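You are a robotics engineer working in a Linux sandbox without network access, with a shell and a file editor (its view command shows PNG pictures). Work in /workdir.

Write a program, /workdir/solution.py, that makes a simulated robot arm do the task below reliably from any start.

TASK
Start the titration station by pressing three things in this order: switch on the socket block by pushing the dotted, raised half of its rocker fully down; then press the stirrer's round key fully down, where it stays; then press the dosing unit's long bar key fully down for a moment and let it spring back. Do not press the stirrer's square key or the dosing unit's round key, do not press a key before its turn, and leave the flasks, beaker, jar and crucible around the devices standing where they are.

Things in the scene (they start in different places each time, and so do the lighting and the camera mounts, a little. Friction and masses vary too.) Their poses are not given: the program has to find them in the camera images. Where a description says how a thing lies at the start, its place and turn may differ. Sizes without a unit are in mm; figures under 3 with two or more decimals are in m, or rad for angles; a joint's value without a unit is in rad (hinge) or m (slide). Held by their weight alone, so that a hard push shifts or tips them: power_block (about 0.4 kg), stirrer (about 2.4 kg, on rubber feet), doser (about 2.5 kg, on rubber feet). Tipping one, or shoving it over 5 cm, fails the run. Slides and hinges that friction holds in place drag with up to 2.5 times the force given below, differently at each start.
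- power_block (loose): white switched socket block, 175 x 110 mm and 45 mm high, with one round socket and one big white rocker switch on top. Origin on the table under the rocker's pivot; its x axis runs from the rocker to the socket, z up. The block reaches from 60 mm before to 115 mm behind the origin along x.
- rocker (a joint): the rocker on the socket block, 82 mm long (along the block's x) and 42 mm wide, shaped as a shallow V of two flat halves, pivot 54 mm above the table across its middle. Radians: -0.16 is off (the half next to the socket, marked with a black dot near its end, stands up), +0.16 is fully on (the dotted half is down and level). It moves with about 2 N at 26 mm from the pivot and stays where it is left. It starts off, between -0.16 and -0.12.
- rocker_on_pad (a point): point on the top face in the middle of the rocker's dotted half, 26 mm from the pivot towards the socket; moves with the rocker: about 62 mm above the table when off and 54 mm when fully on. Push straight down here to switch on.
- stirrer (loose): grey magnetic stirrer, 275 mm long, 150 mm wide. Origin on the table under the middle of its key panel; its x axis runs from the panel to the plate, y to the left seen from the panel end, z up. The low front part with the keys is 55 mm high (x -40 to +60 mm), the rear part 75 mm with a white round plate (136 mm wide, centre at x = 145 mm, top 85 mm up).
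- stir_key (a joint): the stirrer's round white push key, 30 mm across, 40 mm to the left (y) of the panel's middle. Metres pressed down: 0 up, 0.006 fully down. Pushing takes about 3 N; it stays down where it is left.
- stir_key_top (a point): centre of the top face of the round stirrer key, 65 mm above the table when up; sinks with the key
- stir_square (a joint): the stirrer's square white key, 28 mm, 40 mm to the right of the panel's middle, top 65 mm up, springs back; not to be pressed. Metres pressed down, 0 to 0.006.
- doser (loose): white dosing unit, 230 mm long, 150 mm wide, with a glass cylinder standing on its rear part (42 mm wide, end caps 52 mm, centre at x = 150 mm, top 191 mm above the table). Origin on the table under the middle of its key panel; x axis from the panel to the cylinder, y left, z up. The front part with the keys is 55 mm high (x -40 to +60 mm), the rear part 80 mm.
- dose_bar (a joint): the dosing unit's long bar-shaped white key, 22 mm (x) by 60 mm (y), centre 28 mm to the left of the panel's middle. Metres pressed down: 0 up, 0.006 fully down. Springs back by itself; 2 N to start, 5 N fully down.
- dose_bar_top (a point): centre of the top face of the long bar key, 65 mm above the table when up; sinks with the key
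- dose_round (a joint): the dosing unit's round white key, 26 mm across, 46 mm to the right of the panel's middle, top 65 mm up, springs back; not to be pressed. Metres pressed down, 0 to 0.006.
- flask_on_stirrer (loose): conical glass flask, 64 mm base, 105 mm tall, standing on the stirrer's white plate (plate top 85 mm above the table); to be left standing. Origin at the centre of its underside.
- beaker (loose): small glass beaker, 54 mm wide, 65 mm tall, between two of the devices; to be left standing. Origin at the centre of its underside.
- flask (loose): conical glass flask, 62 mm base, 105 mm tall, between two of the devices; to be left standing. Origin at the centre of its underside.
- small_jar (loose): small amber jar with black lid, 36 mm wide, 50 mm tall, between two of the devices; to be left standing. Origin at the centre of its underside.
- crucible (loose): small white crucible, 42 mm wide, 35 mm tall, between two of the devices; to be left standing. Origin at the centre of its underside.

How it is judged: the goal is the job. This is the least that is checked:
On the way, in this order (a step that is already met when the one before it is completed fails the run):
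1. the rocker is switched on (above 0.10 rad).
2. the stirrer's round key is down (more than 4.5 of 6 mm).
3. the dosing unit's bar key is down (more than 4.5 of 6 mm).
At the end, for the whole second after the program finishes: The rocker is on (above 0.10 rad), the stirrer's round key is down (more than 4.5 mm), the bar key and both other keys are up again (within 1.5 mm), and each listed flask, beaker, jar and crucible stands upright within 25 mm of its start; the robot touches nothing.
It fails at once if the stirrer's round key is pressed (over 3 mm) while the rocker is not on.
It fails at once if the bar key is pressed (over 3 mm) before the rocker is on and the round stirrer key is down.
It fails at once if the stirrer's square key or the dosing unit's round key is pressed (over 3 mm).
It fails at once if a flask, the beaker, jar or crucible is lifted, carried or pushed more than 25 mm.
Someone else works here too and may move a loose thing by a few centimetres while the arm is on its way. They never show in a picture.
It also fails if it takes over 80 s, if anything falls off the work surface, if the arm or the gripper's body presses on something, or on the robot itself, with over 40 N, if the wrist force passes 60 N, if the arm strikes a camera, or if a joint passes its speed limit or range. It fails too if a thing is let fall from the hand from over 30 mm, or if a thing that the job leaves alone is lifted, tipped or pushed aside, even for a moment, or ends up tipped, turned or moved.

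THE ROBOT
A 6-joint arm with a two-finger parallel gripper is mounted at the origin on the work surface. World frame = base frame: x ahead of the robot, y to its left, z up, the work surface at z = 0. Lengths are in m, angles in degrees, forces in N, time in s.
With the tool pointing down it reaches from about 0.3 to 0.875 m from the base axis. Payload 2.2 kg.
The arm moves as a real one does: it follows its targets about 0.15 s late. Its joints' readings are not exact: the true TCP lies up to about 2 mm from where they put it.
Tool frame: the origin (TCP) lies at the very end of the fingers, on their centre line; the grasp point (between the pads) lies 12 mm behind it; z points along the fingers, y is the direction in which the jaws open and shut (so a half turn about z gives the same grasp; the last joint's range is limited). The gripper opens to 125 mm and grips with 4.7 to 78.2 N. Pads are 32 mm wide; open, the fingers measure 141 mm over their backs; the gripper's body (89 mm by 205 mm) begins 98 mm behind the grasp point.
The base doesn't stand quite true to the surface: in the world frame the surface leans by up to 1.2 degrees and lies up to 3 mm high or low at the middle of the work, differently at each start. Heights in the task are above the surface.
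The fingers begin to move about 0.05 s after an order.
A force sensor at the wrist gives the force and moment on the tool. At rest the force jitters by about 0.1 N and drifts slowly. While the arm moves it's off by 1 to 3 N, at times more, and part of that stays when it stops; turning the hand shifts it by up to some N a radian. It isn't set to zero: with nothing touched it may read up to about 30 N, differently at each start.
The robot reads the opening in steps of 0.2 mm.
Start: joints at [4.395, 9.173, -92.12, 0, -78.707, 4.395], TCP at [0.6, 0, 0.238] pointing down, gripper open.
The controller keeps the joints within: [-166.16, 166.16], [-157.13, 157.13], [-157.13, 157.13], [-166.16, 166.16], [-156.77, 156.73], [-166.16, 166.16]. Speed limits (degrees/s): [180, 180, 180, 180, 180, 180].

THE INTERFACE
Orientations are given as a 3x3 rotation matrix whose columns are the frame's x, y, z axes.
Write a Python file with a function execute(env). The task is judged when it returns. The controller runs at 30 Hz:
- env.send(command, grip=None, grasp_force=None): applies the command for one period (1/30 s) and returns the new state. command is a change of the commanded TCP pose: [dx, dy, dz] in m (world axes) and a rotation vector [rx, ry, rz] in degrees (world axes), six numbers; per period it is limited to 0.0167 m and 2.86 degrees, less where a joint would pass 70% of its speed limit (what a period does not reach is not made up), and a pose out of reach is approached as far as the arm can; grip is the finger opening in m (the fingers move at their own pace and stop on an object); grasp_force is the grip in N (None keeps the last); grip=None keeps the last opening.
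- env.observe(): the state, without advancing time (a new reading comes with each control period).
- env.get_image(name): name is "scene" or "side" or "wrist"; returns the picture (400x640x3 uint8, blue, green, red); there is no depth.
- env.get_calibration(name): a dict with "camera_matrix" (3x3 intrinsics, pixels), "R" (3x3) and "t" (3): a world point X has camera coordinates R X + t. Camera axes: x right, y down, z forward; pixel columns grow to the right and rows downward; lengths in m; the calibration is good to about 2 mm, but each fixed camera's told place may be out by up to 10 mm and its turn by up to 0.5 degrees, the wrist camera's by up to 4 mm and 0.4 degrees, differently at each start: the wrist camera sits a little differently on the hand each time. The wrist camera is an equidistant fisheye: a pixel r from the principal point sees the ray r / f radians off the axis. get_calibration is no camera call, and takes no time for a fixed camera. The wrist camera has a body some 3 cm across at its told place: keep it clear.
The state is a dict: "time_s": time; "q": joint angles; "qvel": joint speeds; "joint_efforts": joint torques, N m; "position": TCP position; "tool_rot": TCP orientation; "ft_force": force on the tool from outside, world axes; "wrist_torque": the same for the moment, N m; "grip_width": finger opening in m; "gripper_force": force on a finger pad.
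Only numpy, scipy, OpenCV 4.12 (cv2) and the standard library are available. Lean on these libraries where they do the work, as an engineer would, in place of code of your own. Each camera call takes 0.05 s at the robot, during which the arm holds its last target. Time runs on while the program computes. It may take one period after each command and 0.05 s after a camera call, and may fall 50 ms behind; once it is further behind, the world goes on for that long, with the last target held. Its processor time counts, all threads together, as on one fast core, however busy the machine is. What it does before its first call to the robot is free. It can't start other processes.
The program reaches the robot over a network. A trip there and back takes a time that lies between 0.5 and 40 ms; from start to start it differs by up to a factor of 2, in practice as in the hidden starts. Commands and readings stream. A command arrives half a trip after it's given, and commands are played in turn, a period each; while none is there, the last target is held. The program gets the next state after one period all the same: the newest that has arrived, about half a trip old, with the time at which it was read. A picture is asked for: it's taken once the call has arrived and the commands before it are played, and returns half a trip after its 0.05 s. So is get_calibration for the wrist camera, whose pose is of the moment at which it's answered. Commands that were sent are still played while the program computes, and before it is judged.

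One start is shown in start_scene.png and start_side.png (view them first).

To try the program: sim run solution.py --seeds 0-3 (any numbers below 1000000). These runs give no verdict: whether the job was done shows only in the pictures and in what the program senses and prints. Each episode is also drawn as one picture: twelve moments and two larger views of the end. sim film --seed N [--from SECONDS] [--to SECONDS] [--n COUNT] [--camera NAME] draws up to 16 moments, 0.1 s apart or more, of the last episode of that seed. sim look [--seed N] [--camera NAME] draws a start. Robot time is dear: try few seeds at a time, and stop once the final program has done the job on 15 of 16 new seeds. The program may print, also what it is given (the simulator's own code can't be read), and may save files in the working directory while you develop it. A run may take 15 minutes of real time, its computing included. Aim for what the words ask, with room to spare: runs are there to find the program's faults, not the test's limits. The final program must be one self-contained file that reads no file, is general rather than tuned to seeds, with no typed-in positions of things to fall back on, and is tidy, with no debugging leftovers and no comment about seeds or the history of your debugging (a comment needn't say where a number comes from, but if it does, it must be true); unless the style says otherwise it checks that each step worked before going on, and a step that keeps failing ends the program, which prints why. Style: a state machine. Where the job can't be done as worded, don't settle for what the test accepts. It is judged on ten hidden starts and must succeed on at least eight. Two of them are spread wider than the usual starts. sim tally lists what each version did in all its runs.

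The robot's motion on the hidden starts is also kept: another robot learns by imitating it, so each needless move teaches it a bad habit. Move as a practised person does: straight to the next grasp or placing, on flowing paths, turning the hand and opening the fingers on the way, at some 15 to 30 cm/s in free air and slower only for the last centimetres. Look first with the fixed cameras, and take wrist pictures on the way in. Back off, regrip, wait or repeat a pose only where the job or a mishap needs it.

View /workdir/start_scene.png

View /workdir/start_side.png

```bash
cd /workdir; ls -la; sim --help; sim run --help; sim look --help; sim film --help; nproc; python3 -c "import cv2,scipy,numpy;print(cv2.__version__,scipy.__version__,numpy.__version__)"; python3 -c "import matplotlib"
```

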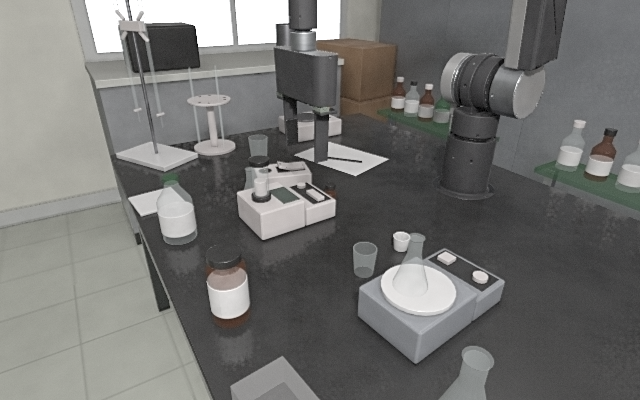

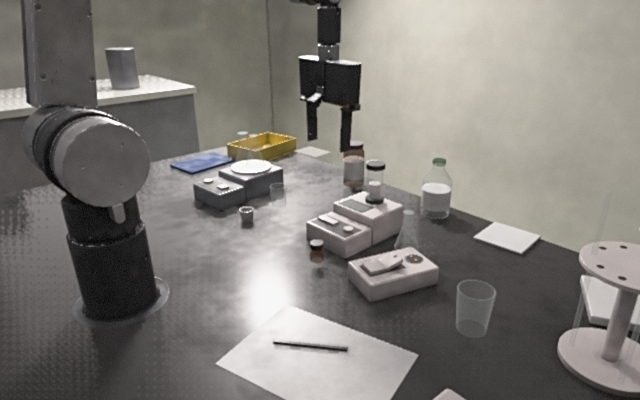

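```text
total 656
drwxr-xr-x  3 agent agent   4096 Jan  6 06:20 .
drwxr-xr-x 23 root  root    4096 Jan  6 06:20 ..
drwxr-xr-x  2 agent agent   4096 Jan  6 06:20 pics
-rw-r--r--  1 agent agent 332724 Jan  1  1970 start_scene.png
-rw-r--r--  1 agent agent 322522 Jan  1  1970 start_side.png
usage: sim [-h] {run,look,film,tally} ...

positional arguments:
  {run,look,film,tally}

options:
  -h, --help            show this help message and exit
usage: sim run [-h] [--seeds SEEDS] [--film] program

positional arguments:
  program

options:
  -h, --help     show this help message and exit
  --seeds SEEDS
  --film
usage: sim look [-h] [--seed SEED] [--camera CAMERA]

options:
  -h, --help       show this help message and exit
  --seed SEED
  --camera CAMERA
usage: sim film [-h] [--seed SEED] [--from START] [--to STOP] [--n N]
                [--camera CAMERA]

options:
  -h, --help       show this help message and exit
  --seed SEED
  --from START
  --to STOP
  --n N
  --camera CAMERA
4
4.12.0 1.16.1 2.3.5
Traceback (most recent call last):
  File "<string>", line 1, in <module>
    import matplotlib
ModuleNotFoundError: No module named 'matplotlib'
```

```bash
cd /workdir; for s in 0 1 2; do for c in scene side wrist; do sim look --seed $s --camera $c; done; done; ls pics; sim tally
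```

```text
picture: /workdir/pics/look_1.png
picture: /workdir/pics/look_2.png
picture: /workdir/pics/look_3.png
picture: /workdir/pics/look_4.png
picture: /workdir/pics/look_5.png
picture: /workdir/pics/look_6.png
picture: /workdir/pics/look_7.png
picture: /workdir/pics/look_8.png
picture: /workdir/pics/look_9.png
look_1.png
look_2.png
look_3.png
look_4.png
look_5.png
look_6.png
look_7.png
look_8.png
look_9.png
no runs yet
```

```bash
cd /workdir; python3 -c "
import cv2,numpy as np
I=[cv2.imread(f'pics/look_{i}.png') for i in range(1,10)]
print(I[0].shape)
cv2.imwrite('m.png',np.vstack([np.hstack(I[i*3:i*3+3]) for i in range(3)]))"
```

View /workdir/m.png

```text
(400, 640, 3)
```

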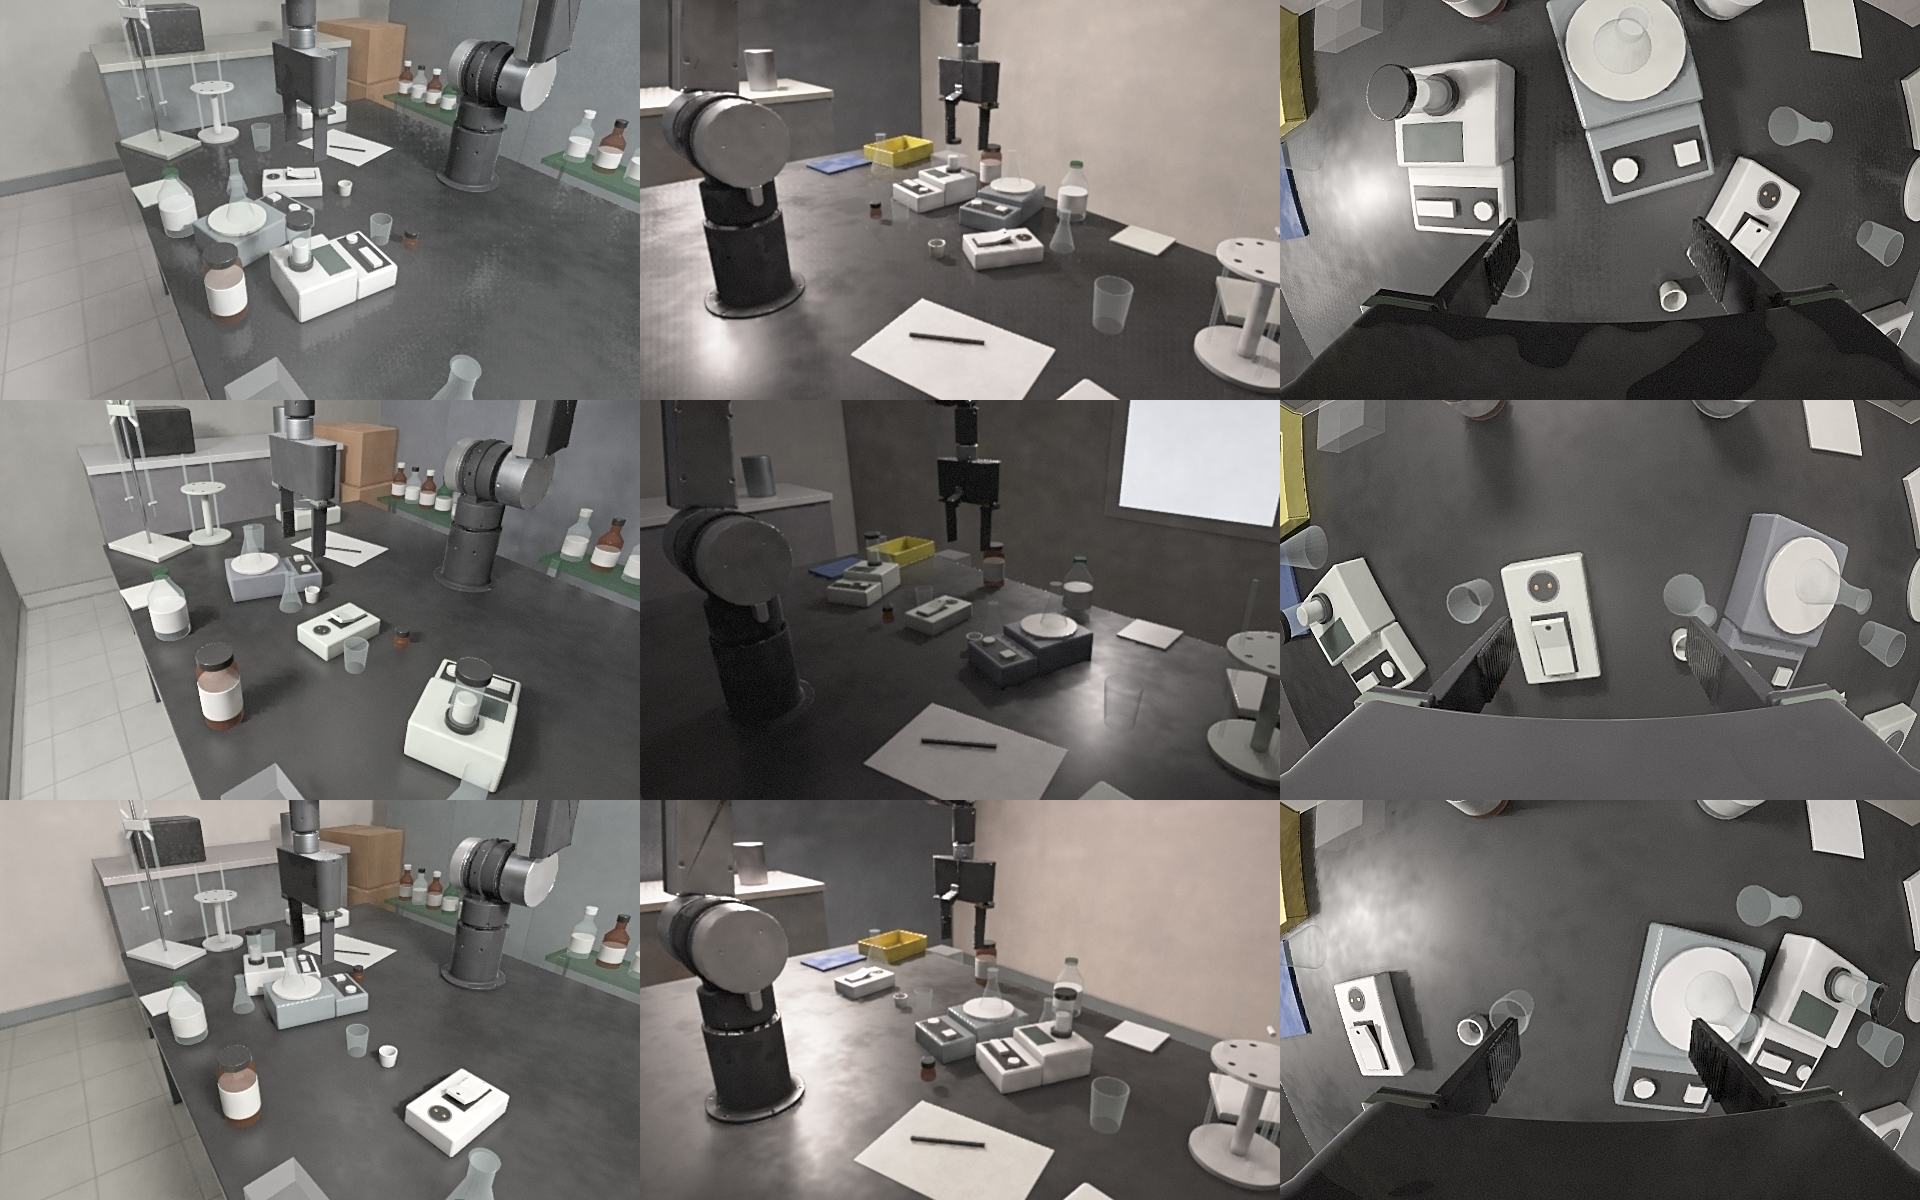

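```bash
cd /workdir; mkdir -p data; cat > cap.py <<'E'
import numpy as np, pickle, glob, time
def execute(env):
    D={'s':env.observe()}
    for c in ('scene','side','wrist'):
        D[c]=(env.get_image(c),env.get_calibration(c))
    for i in range(40):
        s=env.send([0]*6,grip=0.0)
        if i%5==0: print(round(s['time_s'],2),s['grip_width'],s['ft_force'])
    D['closed']=(env.get_image('wrist'),env.get_calibration('wrist'))
    D['s2']=s
    print(s); print({c:D[c][1] for c in ('scene','side','wrist')})
    pickle.dump(D,open('/workdir/data/cap_%d.pkl'%time.time_ns(),'wb'))
E
sim run cap.py --seeds 0-3; ls data
```

```text
seed 0: ran (3.0 s)
  peaks (forces smoothed over 0.04 s; joint_speed as a share of its limit): {'wrist_N': 0.13, 'joint_speed': 0.0}
  printed:
    0.28 0.12509499999999998 [  3.83696406   6.95757941 -12.17904993]
    0.45 0.10165199999999999 [  3.86320008   7.12812407 -12.09914447]
    0.62 0.056539 [  3.78391507   7.08157898 -12.13447165]
    0.78 0.010835 [  3.58112344   7.3021542  -12.26958194]
    0.95 0.000394 [  3.72027967   6.95805505 -12.17472347]
    1.12 0.000394 [  3.69950051   7.30673492 -12.26113509]
    1.28 0.000394 [  3.86078671   7.09130005 -12.24453383]
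    1.45 0.000394 [  3.7213744    7.16024678 -12.1881686 ]
    {'time_s': 1.5833, 'q': array([  4.4020625 ,   9.17543181, -92.70871837,   0.13996143,
           -78.6919692 ,   4.39588497]), 'qvel': array([ 0.17682936,  0.05100992,  0.10830019, -0.107786  , -0.01587929,
           -0.08894399]), 'joint_efforts': array([-4.42478547e-01, -4.44076757e+01,  3.01561750e+01, -1.89388161e+00,
           -1.39216725e-01, -1.62440921e-03]), 'position': array([0.59486161, 0.00065307, 0.2328583 ]), 'tool_rot': array([[ 9.99947814e-01, -3.91447445e-04, -1.02086035e-02],
           [-3.74963527e-04, -9.99998623e-01,  1.61657245e-03],
           [-1.02092223e-02, -1.61266023e-03, -9.99946584e-01]]), 'ft_force': array([  3.91545546,   7.26516507, -12.19561825]), 'wrist_torque': array([ 0.11409417, -0.10287653, -0.02191604]), 'gripper_force': 0.0, 'grip_width': 0.000394}
    {'scene': {'camera_matrix': array([[400.09983798,   0.        , 321.67310685],
           [  0.        , 400.09983798, 200.33936527],
           [  0.        ,   0.        ,   1.        ]]), 'R': array([[-0.85880321,  0.51200471,  0.01755632],
           [ 0.25368185,  0.45478248, -0.85370862],
           [-0.44508714, -0.72871399, -0.52045495]]), 't': array([ 0.46290101, -0.06484948,  1.30256016])}, 'side': {'camera_matrix': array([[465.89338225,   0.        , 320.83555432],
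           [  0.        , 465.89338225, 202.14369924],
           [  0.        ,   0.        ,   1.        ]]), 'R': array([[ 0.75763879, -0.65267096, -0.00202098],
           [-0.23701225, -0.27224275, -0.93258194],
           [ 0.60811895,  0.70703925, -0.36095268]]), 't': array([-0.43647748,  0.19176265,  0.99949156])}, 'wrist': {'camera_matrix': array([[309.70691629,   0.        , 318.53515849],
           [  0.        , 309.70691629, 195.56877578],
           [  0.        ,   0.        ,   1.        ]]), 'R': array([[-1.65916699e-03, -9.99998360e-01, -7.25825653e-04],
           [-9.64330313e-01,  1.40786269e-03,  2.64698065e-01],
           [-2.64696609e-01,  1.13911397e-03, -9.64331068e-01]]), 't': array([0.00452207, 0.54023614, 0.60226161])}}
seed 1: ran (2.98 s)
  peaks (forces smoothed over 0.04 s; joint_speed as a share of its limit): {'wrist_N': 0.84, 'joint_speed': 0.0}
  printed:
    0.28 0.12509499999999998 [ 0.79637758 -7.12684824 -4.17830455]
    0.44 0.10165199999999999 [ 0.76108509 -7.08403882 -3.90152538]
    0.61 0.056539 [ 0.90994268 -6.80821287 -3.91624274]
    0.78 0.010835 [ 0.93749579 -6.90606255 -3.85389393]
    0.94 0.000394 [ 0.96944061 -6.73120639 -3.44578621]
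    1.11 0.000394 [ 0.7337655  -6.78274    -3.50207016]
    1.27 0.000394 [ 0.95749734 -6.86908025 -3.37797663]
    1.44 0.000394 [ 0.98668475 -6.89066329 -3.46587323]
    {'time_s': 1.575, 'q': array([  4.39615219,   9.52947583, -92.70791534,   0.13476143,
           -78.71662357,   4.39611043]), 'qvel': array([-0.07479002,  0.15600368, -0.00396491, -0.07662872, -0.10940506,
           -0.13638176]), 'joint_efforts': array([-1.84826136e-01, -3.90178649e+01,  3.00942402e+01, -1.79217893e+00,
           -6.49664107e-02, -4.77121624e-03]), 'position': array([5.94035177e-01, 4.93119899e-04, 2.29210651e-01]), 'tool_rot': array([[ 9.99859135e-01, -4.87196483e-04, -1.67771731e-02],
           [-4.70089721e-04, -9.99999366e-01,  1.02357363e-03],
           [-1.67776612e-02, -1.01554267e-03, -9.99858729e-01]]), 'ft_force': array([ 1.03557071, -6.85804909, -3.58921505]), 'wrist_torque': array([-0.03496946,  0.05299169, -0.10447248]), 'gripper_force': 0.0, 'grip_width': 0.000394}
    {'scene': {'camera_matrix': array([[400.09983798,   0.        , 321.67310685],
           [  0.        , 400.09983798, 200.33936527],
           [  0.        ,   0.        ,   1.        ]]), 'R': array([[-0.84938089,  0.52738444,  0.02043927],
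           [ 0.24421778,  0.42706731, -0.87061541],
           [-0.46787796, -0.73449246, -0.49153947]]), 't': array([ 0.45987689, -0.07617061,  1.27821184])}, 'side': {'camera_matrix': array([[465.89338225,   0.        , 320.83555432],
           [  0.        , 465.89338225, 202.14369924],
           [  0.        ,   0.        ,   1.        ]]), 'R': array([[ 0.74710675, -0.66365752, -0.03728549],
           [-0.28578461, -0.27006304, -0.91945262],
           [ 0.60013221,  0.69758487, -0.39142902]]), 't': array([-0.42189347,  0.21638374,  0.9994595 ])}, 'wrist': {'camera_matrix': array([[309.70691629,   0.        , 318.53515849],
           [  0.        , 309.70691629, 195.56877578],
           [  0.        ,   0.        ,   1.        ]]), 'R': array([[-1.74231034e-03, -9.99998473e-01, -1.37711431e-04],
           [-9.62471728e-01,  1.63955523e-03,  2.71377017e-01],
           [-2.71376377e-01,  6.05366342e-04, -9.62473114e-01]]), 't': array([0.00428498, 0.53770238, 0.60186646])}}
seed 2: ran (3.0 s)
  peaks (forces smoothed over 0.04 s; joint_speed as a share of its limit): {'wrist_N': 0.85, 'joint_speed': 0.0}
  printed:
    0.28 0.12509499999999998 [ -0.62742659  -3.08716146 -11.44152293]
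    0.45 0.10165199999999999 [ -0.34990787  -2.88327945 -11.36349545]
    0.62 0.056539 [ -0.5221764   -2.75935742 -11.02013036]
    0.78 0.010835 [ -0.17202377  -3.00482254 -10.79982558]
    0.95 0.000394 [ -0.21241916  -2.76744055 -10.72914789]
    1.12 0.000394 [ -0.15920516  -2.9634217  -10.70085895]
    1.28 0.000394 [ -0.27384626  -3.14958694 -10.7175344 ]
    1.45 0.000394 [ -0.47733925  -2.90417062 -10.84429713]
    {'time_s': 1.5833, 'q': array([  4.40393516,   9.53941992, -92.70389487,   0.14271031,
           -78.69168563,   4.39337857]), 'qvel': array([-0.00605928,  0.03838633, -0.09495871,  0.05246103,  0.05419065,
           -0.07551986]), 'joint_efforts': array([-5.21044878e-01, -3.99223499e+01,  2.98960678e+01, -1.90472339e+00,
           -1.49108236e-01, -8.19705931e-03]), 'position': array([0.59421643, 0.0006414 , 0.22913363]), 'tool_rot': array([[ 9.99864521e-01, -3.33776915e-04, -1.64568352e-02],
           [-3.14363684e-04, -9.99999252e-01,  1.18221829e-03],
           [-1.64572174e-02, -1.17688469e-03, -9.99863878e-01]]), 'ft_force': array([ -0.46162294,  -2.90336693, -10.7779106 ]), 'wrist_torque': array([ 0.16713971, -0.01141859, -0.00081364]), 'gripper_force': 0.0, 'grip_width': 0.000394}
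    {'scene': {'camera_matrix': array([[400.09983798,   0.        , 321.67310685],
           [  0.        , 400.09983798, 200.33936527],
           [  0.        ,   0.        ,   1.        ]]), 'R': array([[-0.8540419 ,  0.51992268, -0.01711284],
           [ 0.27889126,  0.42985086, -0.85874787],
           [-0.43912652, -0.73817928, -0.51211253]]), 't': array([ 0.48258463, -0.09109992,  1.30238971])}, 'side': {'camera_matrix': array([[465.89338225,   0.        , 320.83555432],
           [  0.        , 465.89338225, 202.14369924],
           [  0.        ,   0.        ,   1.        ]]), 'R': array([[ 0.74528556, -0.66673113,  0.00436317],
           [-0.24800937, -0.28329244, -0.92641068],
           [ 0.61890289,  0.68935839, -0.37648933]]), 't': array([-0.44002347,  0.20615762,  0.99512178])}, 'wrist': {'camera_matrix': array([[309.70691629,   0.        , 318.53515849],
           [  0.        , 309.70691629, 195.56877578],
           [  0.        ,   0.        ,   1.        ]]), 'R': array([[-1.68125146e-03, -9.99998553e-01, -2.60779507e-04],
           [-9.62562086e-01,  1.54762507e-03,  2.71056886e-01],
           [-2.71056090e-01,  7.06731251e-04, -9.62563295e-01]]), 't': array([0.00437893, 0.53802546, 0.60168712])}}
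seed 3: ran (2.93 s)
  peaks (forces smoothed over 0.04 s; joint_speed as a share of its limit): {'wrist_N': 0.13, 'joint_speed': 0.0}
  printed:
    0.24 0.12509499999999998 [ 3.19454213 -0.07290492  0.28423688]
    0.41 0.09948499999999999 [ 3.39906577 -0.11125987  0.23890509]
    0.57 0.054175 [ 3.35453299 -0.29800525  0.39175859]
    0.74 0.009061999999999999 [ 3.2864085  -0.18456953  0.14017849]
    0.91 0.000394 [ 3.29872627 -0.18122023  0.23383654]
    1.07 0.000394 [ 3.30327633 -0.29446947  0.32849211]
    1.24 0.000394 [ 3.40892672 -0.15372973  0.28535169]
    1.41 0.000394 [ 3.46791763 -0.21044468  0.10081708]
    {'time_s': 1.5417, 'q': array([  4.3955445 ,   9.17501734, -92.70575477,   0.136938  ,
           -78.69150831,   4.39367689]), 'qvel': array([ 0.00203311, -0.02838962,  0.02211604, -0.02539347,  0.03191584,
           -0.01520027]), 'joint_efforts': array([ 2.80431858e-02, -4.53586013e+01,  2.99579171e+01, -1.80931188e+00,
           -1.60588981e-01, -2.21200549e-02]), 'position': array([5.94893901e-01, 5.67451661e-04, 2.32893048e-01]), 'tool_rot': array([[ 9.99948509e-01, -4.55712704e-04, -1.01376772e-02],
           [-4.39805708e-04, -9.99998669e-01,  1.57127075e-03],
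           [-1.01383798e-02, -1.56673123e-03, -9.99947378e-01]]), 'ft_force': array([ 3.35889398, -0.3436    ,  0.12209115]), 'wrist_torque': array([-0.01539768, -0.03194714,  0.00381316]), 'gripper_force': 0.0, 'grip_width': 0.000394}
    {'scene': {'camera_matrix': array([[400.09983798,   0.        , 321.67310685],
           [  0.        , 400.09983798, 200.33936527],
           [  0.        ,   0.        ,   1.        ]]), 'R': array([[-0.85467265,  0.51869686, -0.02209601],
           [ 0.28388832,  0.43129022, -0.85638553],
           [-0.43467469, -0.73820208, -0.51586393]]), 't': array([ 0.48437709, -0.09092476,  1.28953347])}, 'side': {'camera_matrix': array([[465.89338225,   0.        , 320.83555432],
           [  0.        , 465.89338225, 202.14369924],
           [  0.        ,   0.        ,   1.        ]]), 'R': array([[ 0.74467974, -0.66690191,  0.02634257],
           [-0.21484026, -0.27689082, -0.93657629],
           [ 0.63189853,  0.69178994, -0.34947236]]), 't': array([-0.42396371,  0.18380841,  0.97840485])}, 'wrist': {'camera_matrix': array([[309.70691629,   0.        , 318.53515849],
           [  0.        , 309.70691629, 195.56877578],
           [  0.        ,   0.        ,   1.        ]]), 'R': array([[-1.75532424e-03, -9.99998235e-01, -6.69270797e-04],
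           [-9.64360032e-01,  1.51568540e-03,  2.64589176e-01],
           [-2.64587695e-01,  1.10985780e-03, -9.64360990e-01]]), 't': array([0.00447744, 0.54031798, 0.60226395])}}
seed 0 drawn, picture: /workdir/pics/film_4_0.png
seed 1 drawn, picture: /workdir/pics/film_4_1.png
seed 2 drawn, picture: /workdir/pics/film_4_2.png
seed 3 drawn, picture: /workdir/pics/film_4_3.png
4 run
cap_1799216503883217296.pkl
cap_1799216503918017891.pkl
cap_1799216503925931407.pkl
cap_1799216504271646044.pkl
```

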